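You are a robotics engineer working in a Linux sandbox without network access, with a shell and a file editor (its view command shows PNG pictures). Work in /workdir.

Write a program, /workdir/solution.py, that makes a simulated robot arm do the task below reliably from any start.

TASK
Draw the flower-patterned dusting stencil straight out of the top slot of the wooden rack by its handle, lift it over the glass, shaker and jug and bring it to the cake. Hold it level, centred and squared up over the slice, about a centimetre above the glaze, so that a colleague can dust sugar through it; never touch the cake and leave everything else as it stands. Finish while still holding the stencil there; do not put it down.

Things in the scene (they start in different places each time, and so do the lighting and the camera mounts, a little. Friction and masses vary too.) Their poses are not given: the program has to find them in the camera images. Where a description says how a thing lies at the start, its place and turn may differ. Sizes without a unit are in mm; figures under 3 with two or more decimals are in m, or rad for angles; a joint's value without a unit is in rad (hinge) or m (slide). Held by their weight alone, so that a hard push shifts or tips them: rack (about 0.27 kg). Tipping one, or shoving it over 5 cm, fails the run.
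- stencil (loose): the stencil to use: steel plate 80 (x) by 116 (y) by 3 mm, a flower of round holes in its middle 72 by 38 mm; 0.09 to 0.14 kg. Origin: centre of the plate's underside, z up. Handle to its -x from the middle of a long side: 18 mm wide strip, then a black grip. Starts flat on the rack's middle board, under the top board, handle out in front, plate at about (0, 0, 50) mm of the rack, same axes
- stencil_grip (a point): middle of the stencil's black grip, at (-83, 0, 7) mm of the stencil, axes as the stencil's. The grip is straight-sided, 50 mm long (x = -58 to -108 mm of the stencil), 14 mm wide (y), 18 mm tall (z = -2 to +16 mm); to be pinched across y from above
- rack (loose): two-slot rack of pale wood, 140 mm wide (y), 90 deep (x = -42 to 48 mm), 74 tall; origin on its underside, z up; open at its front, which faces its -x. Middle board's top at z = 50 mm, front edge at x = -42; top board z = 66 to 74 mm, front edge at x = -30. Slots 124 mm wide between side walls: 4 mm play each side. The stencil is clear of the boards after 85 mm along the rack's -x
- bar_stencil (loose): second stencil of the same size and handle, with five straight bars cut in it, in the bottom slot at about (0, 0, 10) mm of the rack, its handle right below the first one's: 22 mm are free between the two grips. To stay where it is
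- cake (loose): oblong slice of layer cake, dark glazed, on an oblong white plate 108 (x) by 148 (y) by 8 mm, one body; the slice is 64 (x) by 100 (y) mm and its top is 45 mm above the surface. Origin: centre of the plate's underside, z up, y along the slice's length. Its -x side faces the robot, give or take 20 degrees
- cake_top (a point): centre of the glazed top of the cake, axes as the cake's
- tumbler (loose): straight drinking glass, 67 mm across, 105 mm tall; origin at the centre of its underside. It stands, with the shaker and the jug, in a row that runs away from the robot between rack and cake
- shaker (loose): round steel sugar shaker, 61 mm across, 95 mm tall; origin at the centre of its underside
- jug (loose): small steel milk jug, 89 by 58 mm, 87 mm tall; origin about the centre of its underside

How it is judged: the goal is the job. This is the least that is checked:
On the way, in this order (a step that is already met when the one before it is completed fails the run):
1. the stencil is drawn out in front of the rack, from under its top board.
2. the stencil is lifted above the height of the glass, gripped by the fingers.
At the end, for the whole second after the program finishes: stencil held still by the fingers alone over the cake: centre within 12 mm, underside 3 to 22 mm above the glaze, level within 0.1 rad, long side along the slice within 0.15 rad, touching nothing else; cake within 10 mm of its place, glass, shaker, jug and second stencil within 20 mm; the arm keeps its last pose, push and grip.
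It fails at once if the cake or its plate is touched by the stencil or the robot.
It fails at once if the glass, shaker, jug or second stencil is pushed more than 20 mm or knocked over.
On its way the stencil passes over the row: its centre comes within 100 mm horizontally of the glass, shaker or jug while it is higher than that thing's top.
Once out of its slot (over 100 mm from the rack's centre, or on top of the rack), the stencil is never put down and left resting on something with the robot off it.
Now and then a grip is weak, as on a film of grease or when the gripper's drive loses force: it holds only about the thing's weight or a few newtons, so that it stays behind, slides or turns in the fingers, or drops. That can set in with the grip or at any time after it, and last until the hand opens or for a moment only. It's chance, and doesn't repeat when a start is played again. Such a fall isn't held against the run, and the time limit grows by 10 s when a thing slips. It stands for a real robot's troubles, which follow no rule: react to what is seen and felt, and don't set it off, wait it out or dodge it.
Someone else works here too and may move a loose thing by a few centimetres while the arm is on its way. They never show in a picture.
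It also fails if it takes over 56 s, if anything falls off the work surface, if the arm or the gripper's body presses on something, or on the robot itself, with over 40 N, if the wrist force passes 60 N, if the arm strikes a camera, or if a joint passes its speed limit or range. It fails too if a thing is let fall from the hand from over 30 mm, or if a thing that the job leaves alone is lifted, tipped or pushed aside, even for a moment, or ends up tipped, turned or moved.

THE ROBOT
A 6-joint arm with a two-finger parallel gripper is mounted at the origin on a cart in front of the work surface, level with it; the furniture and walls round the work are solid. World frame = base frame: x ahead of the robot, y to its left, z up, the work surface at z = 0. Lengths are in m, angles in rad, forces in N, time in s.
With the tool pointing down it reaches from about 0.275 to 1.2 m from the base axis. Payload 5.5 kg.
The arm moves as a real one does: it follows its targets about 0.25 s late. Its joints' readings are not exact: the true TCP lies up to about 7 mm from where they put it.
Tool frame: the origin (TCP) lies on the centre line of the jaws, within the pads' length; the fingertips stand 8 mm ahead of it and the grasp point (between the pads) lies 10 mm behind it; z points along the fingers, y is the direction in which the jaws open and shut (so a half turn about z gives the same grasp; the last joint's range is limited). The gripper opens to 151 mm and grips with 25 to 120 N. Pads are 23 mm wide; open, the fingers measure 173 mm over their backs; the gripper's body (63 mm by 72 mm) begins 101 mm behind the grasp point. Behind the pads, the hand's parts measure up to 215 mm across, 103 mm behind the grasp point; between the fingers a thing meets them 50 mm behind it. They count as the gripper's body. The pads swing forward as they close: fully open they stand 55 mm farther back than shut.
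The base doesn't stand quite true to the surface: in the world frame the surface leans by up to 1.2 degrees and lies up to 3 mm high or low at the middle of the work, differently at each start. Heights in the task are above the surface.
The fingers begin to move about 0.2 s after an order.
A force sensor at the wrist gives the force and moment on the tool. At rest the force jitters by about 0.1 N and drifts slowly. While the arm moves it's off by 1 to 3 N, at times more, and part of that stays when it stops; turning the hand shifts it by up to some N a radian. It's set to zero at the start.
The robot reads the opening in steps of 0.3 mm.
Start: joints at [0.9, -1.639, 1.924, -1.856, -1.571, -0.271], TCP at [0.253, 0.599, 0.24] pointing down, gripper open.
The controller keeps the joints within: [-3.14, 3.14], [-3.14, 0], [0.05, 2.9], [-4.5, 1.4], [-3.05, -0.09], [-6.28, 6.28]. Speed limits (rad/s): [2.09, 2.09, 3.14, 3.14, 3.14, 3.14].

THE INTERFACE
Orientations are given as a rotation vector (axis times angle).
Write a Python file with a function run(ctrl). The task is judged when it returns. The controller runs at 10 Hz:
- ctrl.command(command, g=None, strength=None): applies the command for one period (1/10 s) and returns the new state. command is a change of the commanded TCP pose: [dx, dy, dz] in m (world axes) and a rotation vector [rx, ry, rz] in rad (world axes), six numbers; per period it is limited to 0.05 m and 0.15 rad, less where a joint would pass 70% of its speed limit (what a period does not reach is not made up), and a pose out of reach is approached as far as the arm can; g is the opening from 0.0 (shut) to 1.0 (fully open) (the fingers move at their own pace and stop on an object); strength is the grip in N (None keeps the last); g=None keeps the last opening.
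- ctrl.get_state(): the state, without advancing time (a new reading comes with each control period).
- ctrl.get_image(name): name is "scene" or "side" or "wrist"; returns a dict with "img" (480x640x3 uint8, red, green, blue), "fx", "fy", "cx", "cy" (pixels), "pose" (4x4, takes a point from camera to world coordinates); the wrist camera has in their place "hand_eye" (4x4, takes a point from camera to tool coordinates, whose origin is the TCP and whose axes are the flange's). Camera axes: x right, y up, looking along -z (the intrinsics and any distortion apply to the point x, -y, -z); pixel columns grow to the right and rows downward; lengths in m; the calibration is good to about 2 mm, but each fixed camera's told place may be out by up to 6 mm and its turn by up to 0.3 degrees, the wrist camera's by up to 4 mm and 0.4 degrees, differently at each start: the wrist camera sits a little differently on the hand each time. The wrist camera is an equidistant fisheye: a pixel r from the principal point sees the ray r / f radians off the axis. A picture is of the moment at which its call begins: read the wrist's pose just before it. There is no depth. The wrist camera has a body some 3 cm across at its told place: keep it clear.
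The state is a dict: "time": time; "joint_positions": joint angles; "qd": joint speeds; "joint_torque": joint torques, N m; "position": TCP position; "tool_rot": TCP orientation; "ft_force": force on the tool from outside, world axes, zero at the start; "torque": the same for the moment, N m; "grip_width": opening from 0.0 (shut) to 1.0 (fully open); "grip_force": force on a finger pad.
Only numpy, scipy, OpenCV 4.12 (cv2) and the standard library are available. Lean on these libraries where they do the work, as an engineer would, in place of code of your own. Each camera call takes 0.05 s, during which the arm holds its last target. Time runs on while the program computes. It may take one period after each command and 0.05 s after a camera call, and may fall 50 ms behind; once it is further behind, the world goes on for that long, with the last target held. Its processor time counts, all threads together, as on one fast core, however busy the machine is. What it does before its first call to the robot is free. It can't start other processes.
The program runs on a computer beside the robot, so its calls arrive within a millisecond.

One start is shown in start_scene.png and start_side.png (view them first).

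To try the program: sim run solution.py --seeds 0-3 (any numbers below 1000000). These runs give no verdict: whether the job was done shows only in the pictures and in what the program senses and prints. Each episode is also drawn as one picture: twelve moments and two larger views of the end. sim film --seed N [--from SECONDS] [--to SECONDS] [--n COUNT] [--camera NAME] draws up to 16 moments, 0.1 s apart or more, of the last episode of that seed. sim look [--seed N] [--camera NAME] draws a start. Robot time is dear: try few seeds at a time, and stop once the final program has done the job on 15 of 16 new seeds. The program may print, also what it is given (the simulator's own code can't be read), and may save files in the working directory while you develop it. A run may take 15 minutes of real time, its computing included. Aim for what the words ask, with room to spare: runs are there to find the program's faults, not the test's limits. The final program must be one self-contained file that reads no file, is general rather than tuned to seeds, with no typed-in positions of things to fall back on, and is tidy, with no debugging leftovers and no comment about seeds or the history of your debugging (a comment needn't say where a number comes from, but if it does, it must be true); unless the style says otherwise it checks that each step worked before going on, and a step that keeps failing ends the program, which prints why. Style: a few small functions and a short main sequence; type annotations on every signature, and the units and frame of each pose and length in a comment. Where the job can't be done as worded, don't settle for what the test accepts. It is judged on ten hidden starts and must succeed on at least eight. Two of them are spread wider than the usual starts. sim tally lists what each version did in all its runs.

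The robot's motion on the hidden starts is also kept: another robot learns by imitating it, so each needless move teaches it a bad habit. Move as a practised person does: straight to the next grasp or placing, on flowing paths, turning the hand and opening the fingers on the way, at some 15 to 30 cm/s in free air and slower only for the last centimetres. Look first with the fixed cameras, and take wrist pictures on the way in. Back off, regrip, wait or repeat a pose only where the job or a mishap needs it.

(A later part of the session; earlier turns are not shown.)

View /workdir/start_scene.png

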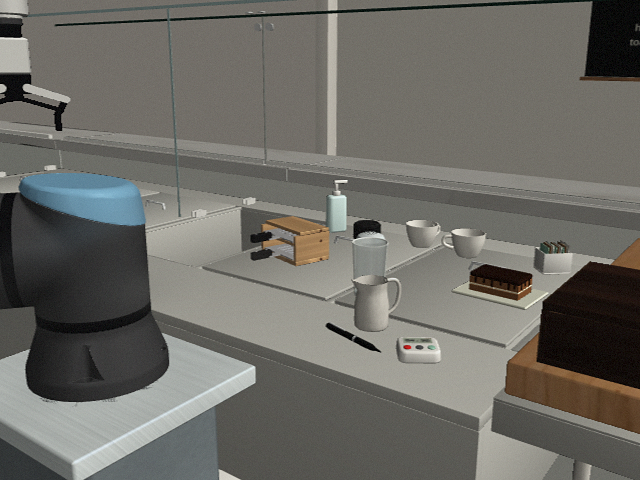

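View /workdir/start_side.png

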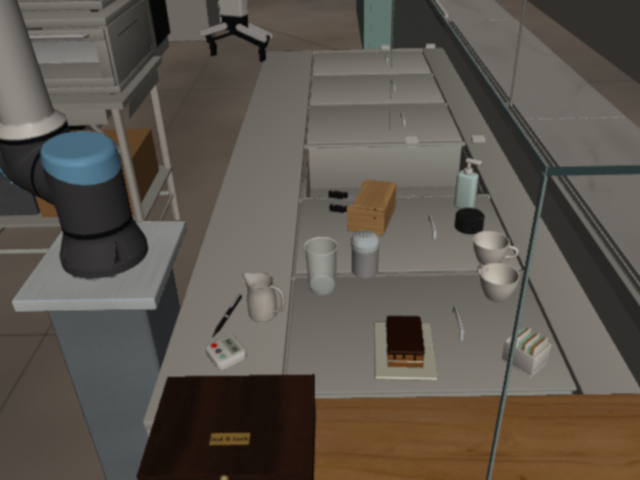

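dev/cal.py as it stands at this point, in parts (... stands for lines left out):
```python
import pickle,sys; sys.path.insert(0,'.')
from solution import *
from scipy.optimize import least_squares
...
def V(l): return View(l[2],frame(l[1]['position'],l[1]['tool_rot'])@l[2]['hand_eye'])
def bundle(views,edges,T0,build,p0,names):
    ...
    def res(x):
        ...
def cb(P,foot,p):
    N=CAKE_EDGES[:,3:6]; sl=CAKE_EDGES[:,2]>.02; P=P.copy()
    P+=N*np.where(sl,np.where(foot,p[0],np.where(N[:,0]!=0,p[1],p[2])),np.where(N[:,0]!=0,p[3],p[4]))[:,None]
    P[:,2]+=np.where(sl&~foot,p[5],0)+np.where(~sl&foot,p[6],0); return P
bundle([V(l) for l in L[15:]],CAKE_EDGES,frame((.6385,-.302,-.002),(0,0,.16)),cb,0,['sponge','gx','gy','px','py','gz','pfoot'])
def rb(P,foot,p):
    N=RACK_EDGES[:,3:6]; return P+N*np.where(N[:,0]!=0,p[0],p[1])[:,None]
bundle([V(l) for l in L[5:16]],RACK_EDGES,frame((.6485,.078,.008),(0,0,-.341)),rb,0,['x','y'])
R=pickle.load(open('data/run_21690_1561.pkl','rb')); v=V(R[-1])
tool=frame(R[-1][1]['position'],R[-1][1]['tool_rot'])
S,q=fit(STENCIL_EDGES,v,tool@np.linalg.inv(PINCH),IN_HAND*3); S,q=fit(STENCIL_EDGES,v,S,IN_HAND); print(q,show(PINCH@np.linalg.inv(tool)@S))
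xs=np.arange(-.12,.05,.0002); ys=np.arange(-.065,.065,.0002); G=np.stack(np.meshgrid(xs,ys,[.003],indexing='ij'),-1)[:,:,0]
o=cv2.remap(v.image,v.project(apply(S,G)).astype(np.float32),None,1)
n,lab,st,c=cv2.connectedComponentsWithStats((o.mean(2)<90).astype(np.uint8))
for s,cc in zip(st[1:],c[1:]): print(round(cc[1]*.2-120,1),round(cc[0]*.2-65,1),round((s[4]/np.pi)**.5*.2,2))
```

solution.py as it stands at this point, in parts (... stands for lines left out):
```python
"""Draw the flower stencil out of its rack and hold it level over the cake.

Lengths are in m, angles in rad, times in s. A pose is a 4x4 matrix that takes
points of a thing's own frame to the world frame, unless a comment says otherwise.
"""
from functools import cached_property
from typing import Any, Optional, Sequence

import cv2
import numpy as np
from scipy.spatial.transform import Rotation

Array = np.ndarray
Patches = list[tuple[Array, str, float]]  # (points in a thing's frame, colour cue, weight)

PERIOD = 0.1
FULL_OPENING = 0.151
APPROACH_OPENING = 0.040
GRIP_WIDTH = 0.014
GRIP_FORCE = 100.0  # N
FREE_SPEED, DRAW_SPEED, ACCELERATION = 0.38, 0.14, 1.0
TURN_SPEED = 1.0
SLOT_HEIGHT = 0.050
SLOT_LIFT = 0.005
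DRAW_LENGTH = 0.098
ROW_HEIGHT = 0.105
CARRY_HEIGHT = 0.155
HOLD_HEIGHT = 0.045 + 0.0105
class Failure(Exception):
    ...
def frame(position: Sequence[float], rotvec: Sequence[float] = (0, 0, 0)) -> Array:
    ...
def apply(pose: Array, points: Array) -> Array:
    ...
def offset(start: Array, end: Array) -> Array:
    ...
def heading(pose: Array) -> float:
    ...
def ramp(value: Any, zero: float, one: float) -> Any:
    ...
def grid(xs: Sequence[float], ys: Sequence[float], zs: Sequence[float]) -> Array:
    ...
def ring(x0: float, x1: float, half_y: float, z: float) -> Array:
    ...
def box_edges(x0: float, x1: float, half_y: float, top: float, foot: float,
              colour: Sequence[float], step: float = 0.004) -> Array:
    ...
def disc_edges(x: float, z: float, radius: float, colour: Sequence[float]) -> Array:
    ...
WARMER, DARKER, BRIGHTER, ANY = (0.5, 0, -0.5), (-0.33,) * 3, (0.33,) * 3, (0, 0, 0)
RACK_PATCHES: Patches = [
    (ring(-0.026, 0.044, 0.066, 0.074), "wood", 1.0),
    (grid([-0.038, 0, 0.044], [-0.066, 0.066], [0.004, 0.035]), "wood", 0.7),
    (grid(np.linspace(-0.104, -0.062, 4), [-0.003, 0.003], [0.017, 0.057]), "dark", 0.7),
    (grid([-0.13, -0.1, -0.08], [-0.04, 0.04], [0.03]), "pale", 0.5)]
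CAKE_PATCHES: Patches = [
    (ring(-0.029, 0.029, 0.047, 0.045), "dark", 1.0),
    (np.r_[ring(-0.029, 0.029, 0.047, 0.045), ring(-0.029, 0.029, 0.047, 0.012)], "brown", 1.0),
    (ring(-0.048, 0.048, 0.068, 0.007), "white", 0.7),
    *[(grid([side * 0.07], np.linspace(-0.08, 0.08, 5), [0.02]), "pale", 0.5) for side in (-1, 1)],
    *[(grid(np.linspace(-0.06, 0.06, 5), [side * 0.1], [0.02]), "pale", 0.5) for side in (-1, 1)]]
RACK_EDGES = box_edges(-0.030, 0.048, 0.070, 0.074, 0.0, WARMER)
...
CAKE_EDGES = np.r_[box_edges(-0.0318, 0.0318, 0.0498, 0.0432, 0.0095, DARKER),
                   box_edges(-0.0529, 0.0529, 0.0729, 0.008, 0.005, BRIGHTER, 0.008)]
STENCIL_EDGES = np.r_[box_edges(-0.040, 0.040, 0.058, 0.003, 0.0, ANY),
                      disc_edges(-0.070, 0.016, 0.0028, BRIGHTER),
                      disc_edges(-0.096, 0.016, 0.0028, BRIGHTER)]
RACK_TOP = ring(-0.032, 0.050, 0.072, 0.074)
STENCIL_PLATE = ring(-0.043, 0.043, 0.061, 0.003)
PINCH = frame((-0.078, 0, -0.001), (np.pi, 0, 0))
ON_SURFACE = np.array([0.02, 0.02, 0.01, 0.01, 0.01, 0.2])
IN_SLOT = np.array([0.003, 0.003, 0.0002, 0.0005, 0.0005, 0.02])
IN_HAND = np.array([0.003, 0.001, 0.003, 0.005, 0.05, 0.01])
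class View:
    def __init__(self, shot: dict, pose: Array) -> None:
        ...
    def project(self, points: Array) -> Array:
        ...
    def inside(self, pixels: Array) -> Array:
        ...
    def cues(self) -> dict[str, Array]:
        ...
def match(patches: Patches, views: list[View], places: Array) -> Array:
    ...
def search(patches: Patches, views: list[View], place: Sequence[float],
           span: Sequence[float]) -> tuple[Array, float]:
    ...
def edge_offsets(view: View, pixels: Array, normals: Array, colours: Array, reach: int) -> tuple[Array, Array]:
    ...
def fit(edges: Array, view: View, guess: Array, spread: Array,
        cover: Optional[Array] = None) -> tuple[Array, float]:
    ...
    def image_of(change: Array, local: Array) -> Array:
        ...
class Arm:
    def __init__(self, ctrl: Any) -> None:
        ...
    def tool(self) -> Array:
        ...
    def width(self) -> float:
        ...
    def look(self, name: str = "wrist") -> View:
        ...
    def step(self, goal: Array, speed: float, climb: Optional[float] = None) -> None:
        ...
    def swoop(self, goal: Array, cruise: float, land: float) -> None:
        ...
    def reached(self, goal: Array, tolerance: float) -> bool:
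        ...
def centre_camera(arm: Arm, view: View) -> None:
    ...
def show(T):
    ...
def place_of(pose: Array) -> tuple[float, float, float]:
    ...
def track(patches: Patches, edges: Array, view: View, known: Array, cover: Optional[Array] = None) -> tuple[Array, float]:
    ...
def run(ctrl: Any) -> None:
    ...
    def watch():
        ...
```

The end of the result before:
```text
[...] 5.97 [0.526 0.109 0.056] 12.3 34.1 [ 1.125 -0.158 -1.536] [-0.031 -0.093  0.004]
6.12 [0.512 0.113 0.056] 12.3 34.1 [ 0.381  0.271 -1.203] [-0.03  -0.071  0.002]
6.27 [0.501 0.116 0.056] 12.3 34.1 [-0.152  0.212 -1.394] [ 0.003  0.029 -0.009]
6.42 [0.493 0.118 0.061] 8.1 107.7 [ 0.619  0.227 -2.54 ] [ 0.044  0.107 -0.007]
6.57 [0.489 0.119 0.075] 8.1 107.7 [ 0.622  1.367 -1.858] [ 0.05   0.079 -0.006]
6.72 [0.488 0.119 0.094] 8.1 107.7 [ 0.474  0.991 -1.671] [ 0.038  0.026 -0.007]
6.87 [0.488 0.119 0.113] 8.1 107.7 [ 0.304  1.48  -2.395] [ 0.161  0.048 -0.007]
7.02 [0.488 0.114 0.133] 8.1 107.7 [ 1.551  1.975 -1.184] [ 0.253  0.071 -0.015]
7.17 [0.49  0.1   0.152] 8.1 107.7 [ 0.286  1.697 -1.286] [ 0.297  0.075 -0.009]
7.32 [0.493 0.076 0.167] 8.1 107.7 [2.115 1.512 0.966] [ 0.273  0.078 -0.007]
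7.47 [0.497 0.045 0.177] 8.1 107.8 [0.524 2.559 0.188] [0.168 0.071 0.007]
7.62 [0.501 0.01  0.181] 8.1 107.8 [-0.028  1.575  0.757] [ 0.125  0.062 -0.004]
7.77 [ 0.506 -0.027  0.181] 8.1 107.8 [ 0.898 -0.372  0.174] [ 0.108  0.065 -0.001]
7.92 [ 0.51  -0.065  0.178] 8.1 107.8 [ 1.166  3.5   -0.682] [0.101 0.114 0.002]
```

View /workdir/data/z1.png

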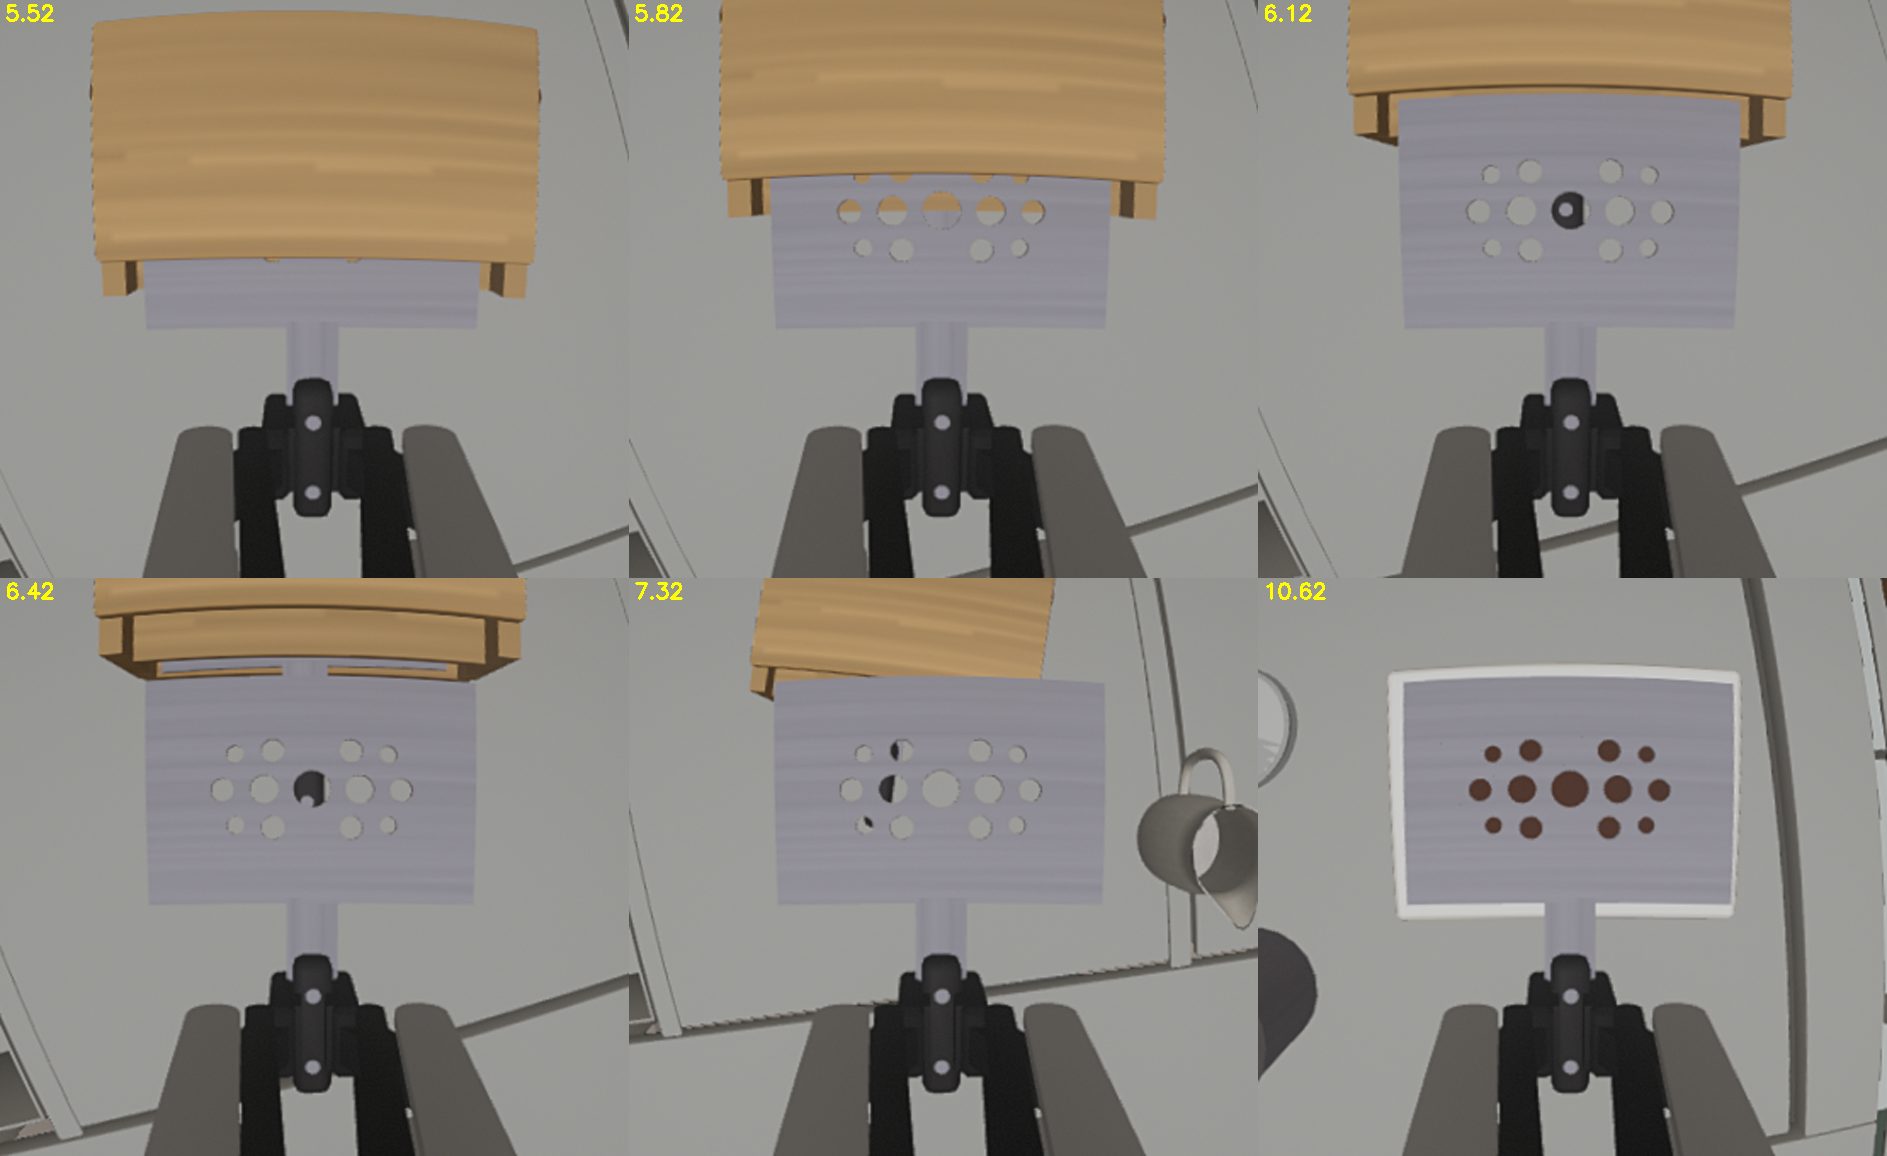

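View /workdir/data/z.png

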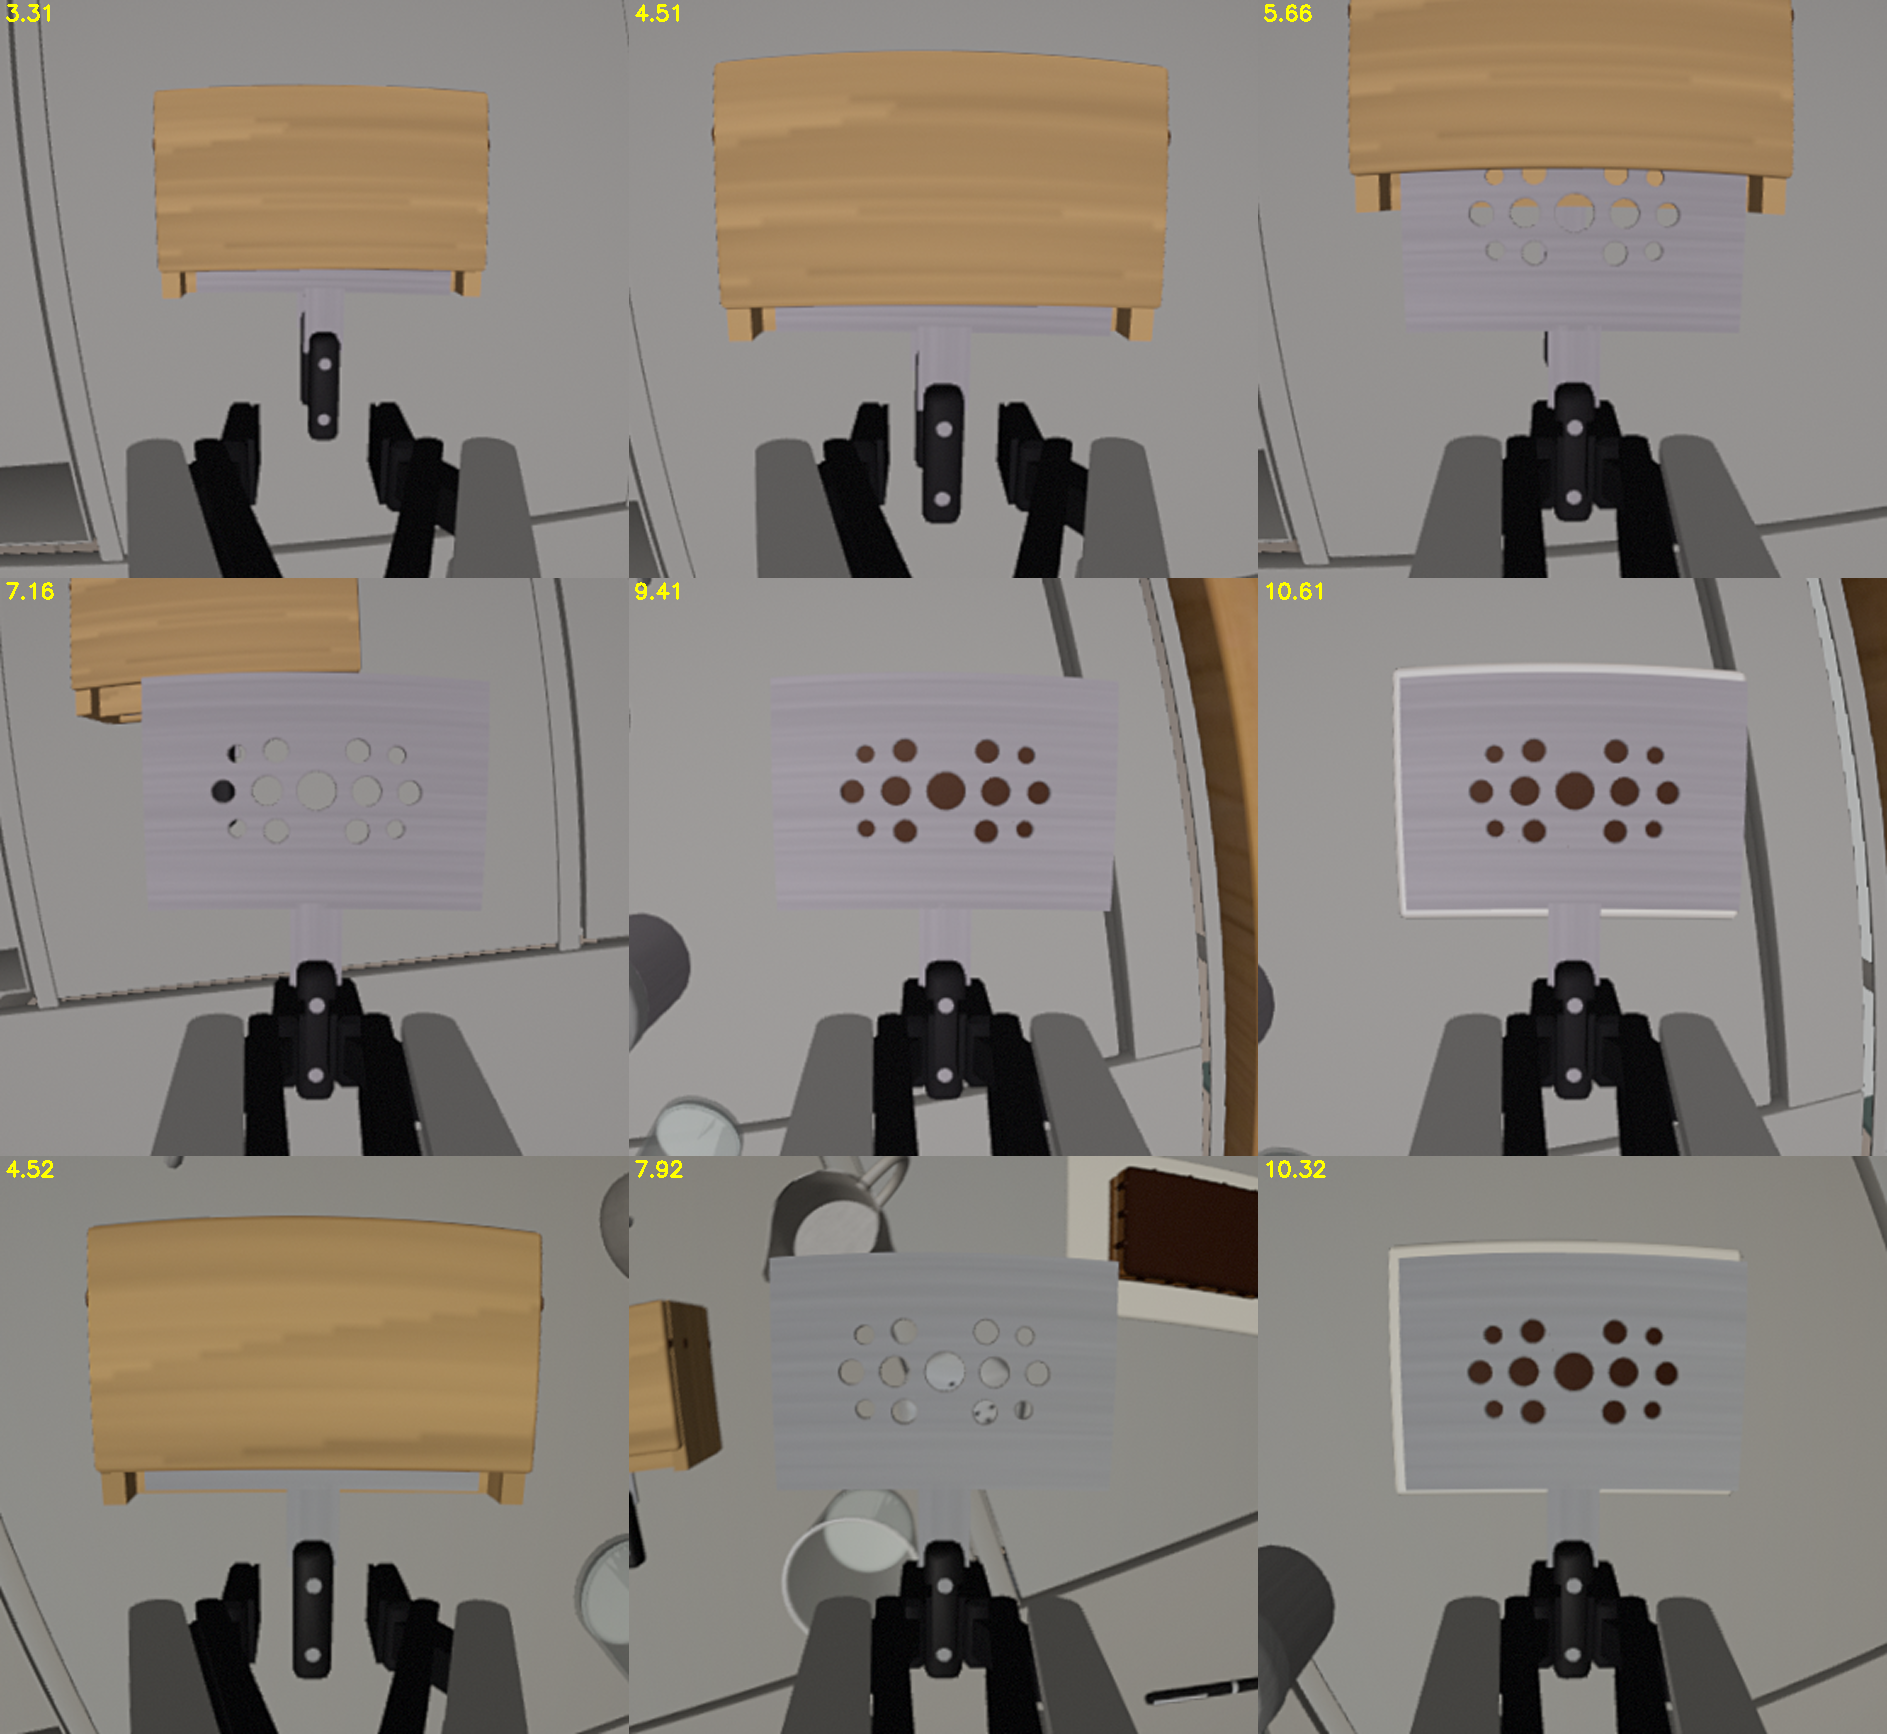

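```bash
cd /workdir; cp solution.py dev/v1.py; cat > solution.py <<'E'
"""Draw the flower stencil out of its rack and hold it level over the cake.

The fixed cameras find rack and cake roughly. A wrist picture after every
command refines them and watches how the stencil sits in the fingers.

Lengths are in m, angles in rad, times in s, forces in N. A pose is a 4x4 matrix
from a thing's own frame to the world frame, unless a comment names another one.
A place is (x, y, heading) on the work surface, in the world frame.
"""
from dataclasses import dataclass
from functools import cached_property
from typing import Any, NamedTuple, Optional, Sequence

import cv2
import numpy as np
from scipy.spatial.transform import Rotation

Array = np.ndarray
Vector = Sequence[float] | Array
Patches = list[tuple[Array, str, float]]  # points (m, thing's frame), their colour cue, weight

CYCLE = 0.15  # s, one command and one wrist picture
FREE_SPEED, DRAW_SPEED, LANDING_SPEED = 0.26, 0.09, 0.035  # m/s
TURN_SPEED = 0.7  # rad/s
FULL_OPENING, APPROACH_OPENING = 0.151, 0.040  # m between the pads
GRIP_FORCE, LIGHT_GRIP_FORCE, CRASH_FORCE = 100.0, 25.0, 35.0  # N
SLOT_HEIGHT, SLOT_LIFT = 0.050, 0.005  # m along the rack's z: middle board, and lift off it
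DRAW_LENGTH, STILL_ON_BOARD = 0.100, 0.062  # m along the rack's -x
CRUISE_HEIGHT = 0.155  # m, world z of the TCP; the glass is 0.105 tall
HOLD_HEIGHT = 0.045 + 0.011  # m, stencil's underside along the cake's z
OVERHANG = 0.118  # m from the pinch to the stencil's far edge
MAX_HAND_TILT = 0.5  # rad by which the hand may lean to level a turned stencil
WORK_CENTRE, WORK_SPAN = (0.6, -0.03, 0.0), (0.24, 0.48, 0.55)  # places searched at the start
TRIES = 4


class Failure(Exception):
    """A step could not be done; the message says why."""


# ---------------------------------------------------------------- geometry

def frame(position: Vector = (0, 0, 0), rotvec: Vector = (0, 0, 0)) -> Array:
    """Pose from a position (m) and a rotation vector (rad)."""
    pose = np.eye(4)
    pose[:3, :3] = cv2.Rodrigues(np.asarray(rotvec, float))[0]
    pose[:3, 3] = position
    return pose


def apply(pose: Array, points: Array) -> Array:
    """Points (m) taken through a pose."""
    return points @ pose[:3, :3].T + pose[:3, 3]


def offset(start: Array, end: Array) -> Array:
    """Shift (m) and rotation vector (rad) from one pose to another, in their parent's axes."""
    turn = Rotation.from_matrix(end[:3, :3] @ start[:3, :3].T).as_rotvec()
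    return np.r_[end[:3, 3] - start[:3, 3], turn]


def gap(start: Array, end: Array) -> float:
    """Horizontal distance (m) between two poses."""
    return float(np.linalg.norm(end[:2, 3] - start[:2, 3]))


def heading(pose: Array) -> float:
    """Direction (rad about the world's z) of a pose's x axis."""
    return float(np.arctan2(pose[1, 0], pose[0, 0]))


def levelled(pose: Array) -> Array:
    """The pose with its z axis turned straight up."""
    return frame(pose[:3, 3], (0, 0, heading(pose)))


def ramp(value: Array | float, zero: float, one: float) -> Array:
    """0 at `zero`, 1 at `one`, linear between them and constant beyond."""
    return np.clip((value - zero) / (one - zero), 0, 1)


def grid(xs: Vector, ys: Vector, zs: Vector) -> Array:
    """All combinations of three coordinates, one to a row."""
    return np.stack(np.meshgrid(xs, ys, zs), -1).reshape(-1, 3)


def ring(x0: float, x1: float, half_y: float, z: float) -> Array:
    """Points (m) round a level rectangle."""
    points = grid(np.linspace(x0, x1, 4), np.linspace(-half_y, half_y, 5), [z])
    return points[np.isin(points[:, 0], (x0, x1)) | (np.abs(points[:, 1]) == half_y)]


# ---------------------------------------------------------------- models of the things
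# All lengths are in m in the thing's own frame. A row of an edge model holds a
# point, its outward normal, the RGB weights by which inside exceeds outside, and
# the z that forms the outline when the camera sees the wall below that point.

def box_edges(x0: float, x1: float, half_y: float, top: float, foot: float, colour: Vector) -> Array:
    """Edge model of an upright box."""
    xs = np.arange(x0 + 0.005, x1 - 0.0049, 0.004)
    ys = np.arange(0.005 - half_y, half_y - 0.0049, 0.004)
    rows = [(x, y, top, sign, 0, 0) for x, sign in ((x0, -1), (x1, 1)) for y in ys]
    rows += [(x, sign * half_y, top, 0, sign, 0) for sign in (-1, 1) for x in xs]
    return np.array([(*row, *colour, foot) for row in rows])


def disc_edges(x: float, y: float, z: float, radius: float, colour: Vector, count: int) -> Array:
    """Edge model of a level disc."""
    turns = np.linspace(0, 2 * np.pi, count, endpoint=False)
    return np.array([(x + radius * c, y + radius * s, z, c, s, 0, *colour, z)
                     for c, s in zip(np.cos(turns), np.sin(turns))])


WARMER, BLUER, BRIGHTER = np.array([(0.5, 0, -0.5), (-0.5, -0.5, 1), (0.33, 0.33, 0.33)])
RACK_EDGES = box_edges(-0.030, 0.048, 0.070, 0.0722, 0.0, WARMER)  # the top board's edges are rounded
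RACK_EDGES[RACK_EDGES[:, 3] == -1, 9] = 0.0722  # the open front has no wall
CAKE_EDGES = np.r_[box_edges(-0.0318, 0.0318, 0.0498, 0.0432, 0.0095, -BRIGHTER),
                   box_edges(-0.0529, 0.0529, 0.0729, 0.008, 0.005, BRIGHTER)]
HOLES = {(sx * x, sy * y, radius) for sx in (-1, 1) for sy in (-1, 1) for x, y, radius in
         ((0, 0, 0.0065), (0, 0.0165, 0.005), (0, 0.031, 0.004), (0.0135, 0.0135, 0.004))}
STENCIL_EDGES = np.vstack([box_edges(-0.040, 0.040, 0.058, 0.003, 0.003, BLUER),
                           *[disc_edges(x, y, 0.003, radius, -BLUER, 6) for x, y, radius in sorted(HOLES)],
                           *[disc_edges(x, 0, 0.016, 0.0028, BRIGHTER, 12) for x in (-0.070, -0.096)]])  # rivets

RACK_PATCHES: Patches = [
    (ring(-0.026, 0.044, 0.066, 0.074), "wood", 1.0),
    (grid([-0.038, 0, 0.044], [-0.066, 0.066], [0.004, 0.035]), "wood", 0.7),
    (grid(np.linspace(-0.104, -0.062, 4), [-0.003, 0.003], [0.017, 0.057]), "dark", 0.7),
    (grid([-0.13, -0.1, -0.08], [-0.04, 0.04], [0.03]), "pale", 0.5)]
CAKE_PATCHES: Patches = [
    (ring(-0.029, 0.029, 0.047, 0.045), "dark", 1.0),
    (np.r_[ring(-0.029, 0.029, 0.047, 0.045), ring(-0.029, 0.029, 0.047, 0.012)], "brown", 1.0),
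    (ring(-0.048, 0.048, 0.068, 0.007), "white", 0.7)]
CAKE_SURROUNDINGS: Patches = [  # tell the cake from the corner of a big brown thing
    *[(grid([sign * 0.07], np.linspace(-0.08, 0.08, 5), [0.02]), "pale", 0.5) for sign in (-1, 1)],
    *[(grid(np.linspace(-0.06, 0.06, 5), [sign * 0.1], [0.02]), "pale", 0.5) for sign in (-1, 1)]]
STENCIL_PATCHES: Patches = [
    (np.r_[ring(-0.036, 0.036, 0.054, 0.004), ring(-0.026, 0.026, 0.044, 0.004)], "steel", 2.0),
    (grid(np.linspace(-0.104, -0.062, 6), [-0.004, 0.004], [0.012]), "dark", 1.0)]

RACK_TOP = ring(-0.032, 0.050, 0.072, 0.074)  # outlines that hide what lies behind them
STENCIL_PLATE = ring(-0.041, 0.041, 0.059, 0.003)
PIVOT = frame((-0.078, 0, 0.007))  # where the pads pinch the grip, stencil frame
SLOT_PINCH = frame((-0.078, 0, -0.002), (np.pi, 0, 0))  # tool pose in the stencil's frame
TABLE_PINCH = frame((-0.078, 0, 0.011), (np.pi, 0, 0))  # the same, fingertips clear of the surface

# How far a fit may stray from its guess: x, y, z (m) and turns about them (rad), thing's frame.
ON_SURFACE = np.array([0.02, 0.02, 0.01, 0.01, 0.01, 0.2])
SLID_ONLY = np.array([0.004, 0.004, 0.0002, 0.0005, 0.0005, 0.03])
IN_FINGERS = np.array([0.002, 0.0005, 0.0005, 0.003, 0.05, 0.005])
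LOOSE_IN_FINGERS = np.array([0.01, 0.001, 0.01, 0.02, 0.1, 0.02])


# ---------------------------------------------------------------- vision

class View:
    """A picture and the pose of the camera that took it."""

    def __init__(self, shot: dict[str, Any], pose: Array) -> None:
        self.image = shot["img"]
        self.focal = float(shot["fx"])  # pixels
        self.centre = np.array([shot["cx"], shot["cy"]], np.float32)  # pixels
        self.fisheye = "hand_eye" in shot
        self.pose = pose
        self.from_world = np.linalg.inv(pose)

    def project(self, points: Array) -> Array:
        """Pixels (column, row) of world points (m)."""
        x, y, z = np.moveaxis(apply(self.from_world.astype(points.dtype), points), -1, 0)
        radius = np.hypot(x, y) + 1e-9
        scale = self.focal * (np.arctan2(radius, -z) / radius if self.fisheye else -1 / z)
        return np.stack([x * scale, -y * scale], -1) + self.centre

    def shows(self, pixels: Array, cover: Optional[Array] = None) -> Array:
        """Which pixels are in the picture and not behind the cover (world points, m)."""
        shown = ((pixels > 3) & (pixels < (636, 476))).all(-1)
        if cover is not None:
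            mask = np.zeros(self.image.shape[:2], np.uint8)
            cv2.fillConvexPoly(mask, cv2.convexHull(self.project(cover).round().astype(np.int32)), 1)
            columns, rows = np.clip(pixels.round(), 0, (639, 479)).astype(int).T
            shown &= mask[rows, columns] == 0
        return shown

    @cached_property
    def cues(self) -> dict[str, Array]:
        """Half-size maps (0 to 1) of colour classes, judged against the work surface's colour."""
        image = cv2.resize(self.image, None, fx=0.5, fy=0.5, interpolation=cv2.INTER_AREA).astype(np.float32)
        pixels = self.project(grid(np.linspace(0.35, 0.8, 16), np.linspace(-0.4, 0.6, 24), [0.0]))
        columns, rows = (pixels[self.shows(pixels)] / 2).astype(int).T
        red, green, blue = cv2.split(image / np.median(image[rows, columns], 0))
        grey, warm = (red + green + blue) / 3, (red - blue) / (red + blue + 0.05)
        cues = {"wood": ramp(warm, 0.12, 0.24) * ramp(red, 0.35, 0.55),
                "dark": ramp(grey, 0.55, 0.35),
                "brown": ramp(warm, 0.04, 0.16) * ramp(grey, 0.75, 0.55),
                "white": ramp(grey, 0.95, 1.2) * ramp(warm, 0.2, 0.1),
                "pale": ramp(grey, 0.5, 0.8) * ramp(warm, 0.2, 0.1),
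                "steel": ramp(blue / (grey + 0.01), 1.01, 1.04) * ramp(grey, 0.5, 0.7)}
        return {name: cv2.GaussianBlur(cue, (3, 3), 0) for name, cue in cues.items()}


class Fit(NamedTuple):
    """An edge model laid over a picture."""
    pose: Array
    shown: float  # share of the model's edge points that should be visible
    matched: float  # share of the model's edge points that lie on an edge of the picture

    def good(self, least: float, share: float = 0.6) -> bool:
        """Whether `least` of all points and `share` of the visible ones match."""
        return self.matched >= max(least, share * self.shown)


def match(patches: Patches, views: list[View], places: Array) -> Array:
    """How well (0 to 1) the pictures' colours bear out a thing at each place."""
    x0, y0, turn = places.T[..., None].astype(np.float32)
    cos, sin, total = np.cos(turn), np.sin(turn), 0.0
    for points, cue, weight in patches:
        x, y, z = points.T.astype(np.float32)
        world = np.stack([x0 + cos * x - sin * y, y0 + sin * x + cos * y, 0 * x0 + z], -1)
        seen = [cv2.remap(view.cues[cue], view.project(world) / 2 - 0.25, None, cv2.INTER_LINEAR).mean(1)
                for view in views]
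        total = total + weight * np.log(np.array(seen) + 0.1).mean(0)
    return np.exp(total / sum(patch[2] for patch in patches)) - 0.1


def search(patches: Patches, views: list[View], around: Array, span: Vector) -> tuple[Array, float]:
    """Best-matching pose within a span (m, m, rad) of another, coarse to fine, and its score."""
    place, step = (*around[:2, 3], heading(around)), np.array([0.015, 0.015, 0.18])
    for _ in range(3):
        places = grid(*[c + d * np.arange(-round(s / d), round(s / d) + 1) for c, s, d in zip(place, span, step)])
        scores = match(patches, views, places)
        place, span, step = places[scores.argmax()], step, step / 3
    return frame((*place[:2], around[2, 3]), (0, 0, place[2])), float(scores.max())


def edge_offsets(view: View, pixels: Array, normals: Array, colours: Array, reach: int) -> tuple[Array, Array]:
    """Distance (pixels) along each normal to the edge within reach, and that edge's contrast."""
    steps = np.arange(-reach - 1, reach + 1.1, 0.5)
    lines = pixels[:, None] + normals[:, None] * steps[:, None]
    sideways = normals[:, None, ::-1] * (1, -1)
    profile = np.mean([cv2.remap(view.image, (lines + shift * sideways).astype(np.float32), None, cv2.INTER_LINEAR,
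                                 borderMode=cv2.BORDER_REPLICATE) for shift in (-1, 0, 1)], axis=0)
    contrast, steps = ((profile[:, :-4] - profile[:, 4:]) * colours[:, None]).sum(2), steps[2:-2]
    best = (contrast * np.exp(-0.5 * (steps / reach) ** 2)).argmax(1)[:, None]
    peak = np.take_along_axis(contrast, best, 1)
    weights = np.clip(contrast - peak / 2, 0, None) * (np.abs(steps - steps[best]) <= 1.5)
    return weights @ steps / (weights.sum(1) + 1e-9), peak[:, 0]


def fit(edges: Array, view: View, guess: Array, spread: Array,
        cover: Optional[Array] = None, pivot: Array = np.eye(4)) -> Fit:
    """Move a guessed pose, turning it about a pivot in its own frame, until its edges meet the picture's."""
    points, outward, unpivot = edges[:, :3].copy(), edges[:, 3:6], np.linalg.inv(pivot)
    eye = apply(np.linalg.inv(guess), view.pose[:3, 3])
    points[:, 2] = np.where(((eye - points) * outward).sum(1) > 0, edges[:, 9], points[:, 2])

    def moved(by: Array) -> Array:
        return guess @ pivot @ frame(by[:3], by[3:]) @ unpivot

    def image_of(by: Array, shift: Array | float = 0.0) -> Array:
        return view.project(apply(moved(by), points + shift))

    change = np.zeros(6)
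    for reach in (8, 4, 3):
        pixels = image_of(change)
        along = image_of(change, 1e-3 * np.cross(outward, (0, 0, 1))) - pixels
        normals = along[:, ::-1] * (1, -1) / np.linalg.norm(along, axis=1)[:, None]
        normals *= np.sign(((image_of(change, 1e-3 * outward) - pixels) * normals).sum(1))[:, None]
        offsets, contrast = edge_offsets(view, pixels, normals, edges[:, 6:9], reach)
        shown = view.shows(pixels, cover)
        usable = shown & (contrast > 5)
        slopes = np.stack([((image_of(change + nudge) - pixels) * normals).sum(1) / 1e-4
                           for nudge in np.eye(6) * 1e-4], 1)
        update = np.zeros(6)
        for scale in (reach, reach / 2, 1, 0.7, 0.7):  # pixels; ever stricter with outliers
            weights = usable / (1 + ((offsets - slopes @ update) / scale) ** 2) ** 2
            update = np.linalg.solve(slopes.T * weights @ slopes + np.diag(spread ** -2),
                                     slopes.T @ (weights * offsets) - change / spread ** 2)
        change += update
    return Fit(moved(change), shown.mean(), (usable & (np.abs(offsets - slopes @ update) < 1)).mean())


def best_of(fits: Sequence[Fit]) -> Fit:
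    """The fit with most edge points matched."""
    return max(fits, key=lambda result: result.matched)


def track(patches: Patches, edges: Array, view: View, known: Array, spread: Array,
          cover: Optional[Array] = None) -> Fit:
    """Fit a thing where it was last seen, or nearby if it isn't there."""
    result = fit(edges, view, levelled(known), spread, cover)
    if not result.good(0.15, 0.8) and view.shows(view.project(known[:3, 3])):
        nearby, _ = search(patches, [view], known, (0.06, 0.06, 0.36))
        result = best_of([result, fit(edges, view, nearby, spread, cover)])
    return result


# ---------------------------------------------------------------- the arm

class Arm:
    """Moves the tool smoothly, one cycle at a time, and keeps the latest wrist picture."""

    def __init__(self, ctrl: Any) -> None:
        self.ctrl = ctrl
        self.state = ctrl.get_state()
        self.target = self.tool  # commanded tool pose
        self.velocity = np.zeros(6)  # of the target: m/s and rad/s, world axes
        self.opening, self.strength = APPROACH_OPENING, GRIP_FORCE
        self.camera_shifts: list[float] = []  # m along the tool's y, measured on the fingers
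        self.view: View

    @property
    def tool(self) -> Array:
        """Measured tool pose."""
        return frame(self.state["position"], self.state["tool_rot"])

    @property
    def width(self) -> float:
        """Measured opening (m)."""
        return self.state["grip_width"] * FULL_OPENING

    @property
    def camera_shift(self) -> float:
        """How far (m, along the tool's y) the wrist camera sits from its told place."""
        return float(np.median(self.camera_shifts or [0.0]))

    def look(self, name: str) -> View:
        """Take a picture; for the wrist camera this must directly follow a command."""
        shot = self.ctrl.get_image(name)
        if name == "wrist":
            return View(shot, self.tool @ frame((0, self.camera_shift, 0)) @ shot["hand_eye"])
        return View(shot, np.asarray(shot["pose"]))

    def step(self, goal: Array, across: float = FREE_SPEED, upright: float = FREE_SPEED) -> None:
        """Go one cycle towards a tool pose, within a horizontal and a vertical speed (m/s)."""
        error = offset(self.target, goal)
        for axes, limit, brake in ((slice(0, 2), across, 0.35), (slice(2, 3), upright, 0.45),
                                   (slice(3, 6), TURN_SPEED, 1.2)):
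            distance = np.linalg.norm(error[axes]) + 1e-9
            speed = min(limit, np.sqrt(brake * distance), distance / (1.15 * CYCLE))
            change = error[axes] / distance * speed - self.velocity[axes]
            self.velocity[axes] += change * min(1, 1.5 * brake * CYCLE / (np.linalg.norm(change) + 1e-9))
        move = self.velocity * CYCLE
        position = self.target[:3, 3] + move[:3]
        self.target = frame(rotvec=move[3:]) @ self.target
        self.target[:3, 3] = position
        self.state = self.ctrl.command(move, g=self.opening / FULL_OPENING, strength=self.strength)
        self.view = self.look("wrist")
        if np.linalg.norm(self.state["ft_force"]) > CRASH_FORCE:
            raise Failure("the hand ran into something")

    def swoop(self, goal: Array, cruise: float = CRUISE_HEIGHT) -> None:
        """Go one cycle along an arch: up to the cruise height (m, world z), over, and down on a tool pose."""
        distance, height = gap(self.target, goal), self.target[2, 3]
        floor = min(cruise, goal[2, 3] + 3.5 * max(distance - 0.005, 0))
        aim = goal.copy()
        aim[2, 3] = np.clip(height, floor, floor + 0.2 * max(distance - 0.1, 0))
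        clear = float(ramp(height, floor - 0.045, floor - 0.02))
        aim[:3, :3] = (frame(rotvec=clear * offset(self.target, goal)[3:]) @ self.target)[:3, :3]
        self.step(aim, clear * FREE_SPEED, min(0.2, LANDING_SPEED + 2 * abs(aim[2, 3] - height)))

    def halt(self) -> None:
        """Stop the target where it is."""
        self.velocity[:] = 0

    def reached(self, goal: Array, tolerance: float) -> bool:
        """Whether the tool is within a tolerance (m) of a pose, and turned to match."""
        error = offset(self.tool, goal)
        return bool(np.linalg.norm(error[:3]) < tolerance and np.linalg.norm(error[3:]) < 8 * tolerance)

    def move(self, goal: Array, speed: float = FREE_SPEED, tolerance: float = 0.01) -> None:
        """Go directly to a tool pose at a speed (m/s), to within a tolerance (m)."""
        for _ in range(60):
            if self.reached(goal, tolerance):
                return
            self.step(goal, speed, speed)
        raise Failure("the arm cannot reach its goal")


def centre_camera(arm: Arm) -> None:
    """Measure the wrist camera's sideways error from where the open pads appear."""
    pads = grid([0.0115], [-arm.width / 2, arm.width / 2], np.linspace(-0.020, -0.008, 7))  # m, tool frame
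    pixels = arm.view.project(apply(arm.tool, pads))
    inward = np.repeat([(1.0, 0), (-1.0, 0)], 7, axis=0)
    offsets, contrast = edge_offsets(arm.view, pixels, inward, np.tile(-BRIGHTER, (14, 1)), 14)
    if contrast.min() > 25:
        left, right = np.median(offsets.reshape(2, -1), axis=1)
        metres_per_pixel = arm.width / np.ptp(pixels[:, 0].reshape(2, -1).mean(1))
        arm.camera_shifts.append(arm.camera_shift - (left - right) / 2 * metres_per_pixel)


class Grip:
    """Closes the fingers on the stencil and follows how it sits in them."""

    def __init__(self, arm: Arm, stencil: Array, cover: Optional[Array] = None) -> None:
        self.arm = arm
        arm.opening, arm.strength = 0.0, GRIP_FORCE
        for _ in range(6):
            arm.step(arm.target)
            if arm.state["grip_force"] > 0.5 * GRIP_FORCE:
                break
        self.held = np.linalg.inv(arm.tool) @ stencil  # stencil pose in the tool frame
        self.seen = self.measure(cover)
        self.first = self.held  # the same, as it sat when last known to be firm
        self.slips = 0

    @property
    def stencil(self) -> Array:
        """The stencil's pose."""
        return self.arm.tool @ self.held

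    @property
    def droop(self) -> float:
        """Angle (rad) by which the stencil has turned nose down from square to the fingers."""
        return float(np.arctan2(self.held[2, 0], self.held[0, 0]))

    @property
    def empty(self) -> bool:
        """Whether the fingers have shut on nothing."""
        return self.arm.width < 0.003

    @property
    def strong(self) -> bool:
        """Whether the fingers press on the grip about as hard as ordered."""
        return not self.empty and self.arm.state["grip_force"] > 0.6 * GRIP_FORCE

    def measure(self, cover: Optional[Array] = None) -> bool:
        """Update the stencil's pose from the latest picture; False if it isn't about where it was."""
        result = fit(STENCIL_EDGES, self.arm.view, self.stencil, IN_FINGERS, cover, PIVOT)
        if result.good(0.15, 0.45):
            self.held = np.linalg.inv(self.arm.tool) @ result.pose
        return result.good(0.15, 0.45)

    def rediscover(self) -> bool:
        """Look for the stencil at every angle to which it can have swung."""
        guesses = [self.arm.tool @ self.first @ PIVOT @ frame(rotvec=(0, angle, 0)) @ np.linalg.inv(PIVOT)
                   for angle in np.arange(0, 1.7, 0.1)]
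        result = best_of([fit(STENCIL_EDGES, self.arm.view, guess, LOOSE_IN_FINGERS, None, PIVOT) for guess in guesses])
        self.held = np.linalg.inv(self.arm.tool) @ result.pose
        return result.good(0.45)

    def firm(self, turn: float, cover: Optional[Array] = None) -> bool:
        """Whether the grip is strong and the stencil has neither slid nor turned by over `turn` (rad)."""
        self.seen = self.measure(cover)
        slip = offset(self.first @ PIVOT, self.held @ PIVOT)
        return self.strong and self.seen and np.linalg.norm(slip[:3]) < 0.004 and np.linalg.norm(slip[3:]) < turn


# ---------------------------------------------------------------- the steps of the job

@dataclass
class Scene:
    """The latest poses of rack and cake, and the side camera's picture of the start."""
    rack: Array
    cake: Array
    overview: View


def survey(arm: Arm) -> Scene:
    """Find rack and cake with the fixed cameras."""
    centre = frame(WORK_CENTRE)
    for _ in range(TRIES):
        views = [arm.look("side"), arm.look("scene")]
        rack, rack_score = search(RACK_PATCHES, views, centre, WORK_SPAN)
        cake, cake_score = search(CAKE_PATCHES + CAKE_SURROUNDINGS, views, centre, WORK_SPAN)
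        if min(rack_score, cake_score) > 0.4:
            cake, _ = search(CAKE_PATCHES, views, frame(cake[:3, 3]), (0.03, 0.03, 0.55))
            return Scene(rack, cake, views[0])
    raise Failure(f"cannot find the {'rack' if rack_score < cake_score else 'cake'}")


def reach_into_rack(arm: Arm, scene: Scene, slot: Array) -> Array:
    """Bring the open fingers round the upper grip. Takes and returns the stencil's pose in the rack's frame."""
    sighted = False
    for _ in range(90):
        goal = scene.rack @ slot @ SLOT_PINCH
        if sighted and arm.reached(goal, 0.0012):
            return slot
        arm.swoop(goal if sighted else frame((0, 0, 0.06)) @ goal)
        if arm.tool[2, 3] > 0.12 and abs(arm.width - APPROACH_OPENING) < 0.001:
            centre_camera(arm)
        if gap(arm.tool, goal) < 0.25:
            rack = track(RACK_PATCHES, RACK_EDGES, arm.view, scene.rack, ON_SURFACE)
            if rack.good(0.7):
                scene.rack = rack.pose
                guesses = [rack.pose @ slot @ frame((x, 0, 0)) for x in ((0,) if sighted else (-0.004, 0, 0.004))]
                stencil = best_of([fit(STENCIL_EDGES, arm.view, guess, SLID_ONLY, apply(rack.pose, RACK_TOP))
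                                   for guess in guesses])
                sighted = stencil.good(0.15)
                if sighted:
                    slot = np.linalg.inv(rack.pose) @ stencil.pose
    raise Failure("cannot line the fingers up with the stencil in the rack")


def draw_out(arm: Arm, scene: Scene, grip: Grip) -> bool:
    """Ease the stencil off its board and pull it straight out; False if it slips while the board still bears it."""
    goal = scene.rack @ frame((-DRAW_LENGTH, 0, SLOT_HEIGHT + SLOT_LIFT)) @ np.linalg.inv(grip.held)
    start = arm.target
    while gap(arm.target, goal) > 0.008:
        if not grip.firm(0.025, apply(scene.rack, RACK_TOP)) and gap(start, arm.tool) < STILL_ON_BOARD:
            return False
        arm.step(goal, DRAW_SPEED)
    return True


def push_back(arm: Arm, scene: Scene, grip: Grip, slot: Array) -> Array:
    """Return a slipping stencil to its slot and let go. Takes and returns its pose in the rack's frame."""
    arm.halt()
    slid = offset(grip.first @ PIVOT, grip.held @ PIVOT)[0]  # m along the tool's x
    arm.move(scene.rack @ slot @ SLOT_PINCH @ frame((-max(slid, 0), 0, 0)), DRAW_SPEED, 0.002)
    release(arm)
    guesses = [scene.rack @ slot @ frame((x, 0, 0)) for x in np.arange(-0.032, 0.01, 0.004)]
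    stencil = best_of([fit(STENCIL_EDGES, arm.view, guess, SLID_ONLY, apply(scene.rack, RACK_TOP)) for guess in guesses])
    return np.linalg.inv(scene.rack) @ stencil.pose if stencil.good(0.15) else slot


def release(arm: Arm) -> None:
    """Open the fingers where they are."""
    arm.opening, arm.strength = APPROACH_OPENING, GRIP_FORCE
    for _ in range(8):
        arm.step(arm.target)
        if arm.width > 0.7 * APPROACH_OPENING:
            return
    raise Failure("the fingers do not open")


def take_from_rack(arm: Arm, scene: Scene) -> Grip:
    """Grip the upper stencil and draw it out, gripping afresh if it slips."""
    slot = frame((0, 0, SLOT_HEIGHT))  # stencil pose in the rack's frame
    for _ in range(TRIES):
        slot = reach_into_rack(arm, scene, slot)
        grip = Grip(arm, scene.rack @ slot, apply(scene.rack, RACK_TOP))
        if draw_out(arm, scene, grip):
            return grip
        print("The stencil slips in the rack; gripping it again.")
        slot = push_back(arm, scene, grip, slot)
    raise Failure("the stencil keeps slipping in the rack")


def carry_to_cake(arm: Arm, scene: Scene, grip: Grip) -> bool:
    """Lift the stencil over the row and lower it into place above the cake; False if it slips."""
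    sighted = False
    for _ in range(100):
        hold = scene.cake @ frame((0, 0, HOLD_HEIGHT))
        goal = (hold if sighted else frame((0, 0, 0.06)) @ hold) @ np.linalg.inv(grip.held)
        arm.swoop(goal)
        if not grip.firm(0.05):
            return False
        in_full_view = gap(grip.stencil, scene.cake) > 0.11 or not sighted
        cake = track(CAKE_PATCHES, CAKE_EDGES, arm.view, scene.cake, ON_SURFACE if in_full_view else SLID_ONLY,
                     apply(grip.stencil, STENCIL_PLATE))
        if cake.good(0.5 if in_full_view else 0.1):
            scene.cake, sighted = cake.pose, True
            if arm.reached(goal, 0.002) and gap(grip.stencil, scene.cake) < 0.003:
                return True
    raise Failure("cannot see the cake well enough to centre the stencil over it")


def recover(arm: Arm, scene: Scene, grip: Grip) -> Grip:
    arm.halt()
    up = arm.target.copy()
    up[2, 3] = 0.25
    for _ in range(20):
        arm.step(up)
        print(round(arm.state["time"], 2), round(arm.width, 4), round(arm.state["grip_force"]), grip.measure(), round(grip.droop, 3))
    print(grip.rediscover(), grip.droop)
    raise Failure("slipped")


def run(ctrl: Any) -> None:
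    """Do the job, or print why it could not be done."""
    cv2.setNumThreads(1)
    arm = Arm(ctrl)
    try:
        scene = survey(arm)
        grip = take_from_rack(arm, scene)
        for _ in range(TRIES):
            if carry_to_cake(arm, scene, grip):
                print("Holding the stencil over the cake.")
                return
            grip = recover(arm, scene, grip)
        raise Failure("the stencil keeps slipping on its way to the cake")
    except Failure as failure:
        print(f"Stopped: {failure}.")
E
cat > dev/rec.py <<'E'
import sys,pickle,time,os,importlib.util,numpy as np
spec=importlib.util.spec_from_file_location('sol','/workdir/solution.py'); sol=importlib.util.module_from_spec(spec); sys.modules['sol']=sol; spec.loader.exec_module(sol)
class Rec:
    def __init__(s,c): s.c=c; s.log=[]
    def get_state(s): return s.c.get_state()
    def command(s,*a,**k):
        st=s.c.command(*a,**k); s.log.append(('cmd',st,(a,k))); return st
    def get_image(s,n):
        st=s.c.get_state(); im=s.c.get_image(n); s.log.append((n,st,im)); return im
def run(ctrl,R=Rec):
    r=R(ctrl); name='/workdir/data/r%d_%d'%(time.time()%1e5,os.getpid()); print(name)
    try: sol.run(r)
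    finally:
        print('end t',round(ctrl.get_state()['time'],2))
        for i in range(4): ctrl.command(np.zeros(6))
        for n in ('side','scene','wrist'): r.get_image(n)
        for i in range(0,len(r.log),60): pickle.dump(r.log[i:i+60],open(name+'.%02d'%(i//60),'wb'))
E
cat > dev/lg.py <<'E'
import pickle,glob,sys,numpy as np
sys.path.insert(0,'/workdir')
from solution import *
np.set_printoptions(suppress=True,precision=2,linewidth=220)
def load(n): return [l for f in sorted(glob.glob(n+'.*')) for l in pickle.load(open(f,'rb'))]
def show(T): return np.r_[T[:3,3]*1000,np.degrees(Rotation.from_matrix(T[:3,:3]).as_euler('xyz'))].round(1)
def tool(l): return frame(l[1]['position'],l[1]['tool_rot'])
def V(l): return View(l[2],tool(l)@l[2]['hand_eye'] if l[0]=='wrist' else l[2]['pose'])
E
cat > dev/off.py <<'E'
from lg import *
import time
for n in ('data/run_21690_1561','data/run_21805_1654','data/run_21805_1657','data/run_21870_1699'):
    L=[l for l in load(n) if l[0]=='wrist']; print(n)
    k=next(i for i,l in enumerate(L) if l[1]['grip_force']>20)
    v=V(L[k-1]); g=tool(L[k-1])@np.linalg.inv(SLOT_PINCH)@frame((0,0,-.05))
    rack=track(RACK_PATCHES,RACK_EDGES,v,g,ON_SURFACE).pose; cov=apply(rack,RACK_TOP)
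    st=best_of([fit(STENCIL_EDGES,v,rack@frame((x,0,.05)),SLID_ONLY,cov) for x in (-.004,0,.004)]); print(show(np.linalg.inv(rack)@st.pose),st[1:])
    held=first=np.linalg.inv(tool(L[k-1]))@st.pose
    for i,l in enumerate(L[k:]):
        t0=time.process_time()
        r=fit(STENCIL_EDGES,V(l),tool(l)@held,IN_FINGERS,cov if i<9 else None,PIVOT); held=np.linalg.inv(tool(l))@r.pose
        if i<10 or i%3==0: print(round(l[1]['time'],2),offset(first@PIVOT,held@PIVOT)*1000,round(r.shown,2),round(r.matched,2),round(time.process_time()-t0,3))
E
OMP_NUM_THREADS=1 PYTHONPATH=dev python3 dev/off.py
```

```text
Traceback (most recent call last):
  File "/workdir/dev/off.py", line 1, in <module>
    from lg import *
  File "/workdir/dev/lg.py", line 3, in <module>
    from solution import *
  File "/workdir/solution.py", line 14, in <module>
    import cv2
ModuleNotFoundError: No module named 'cv2'
```

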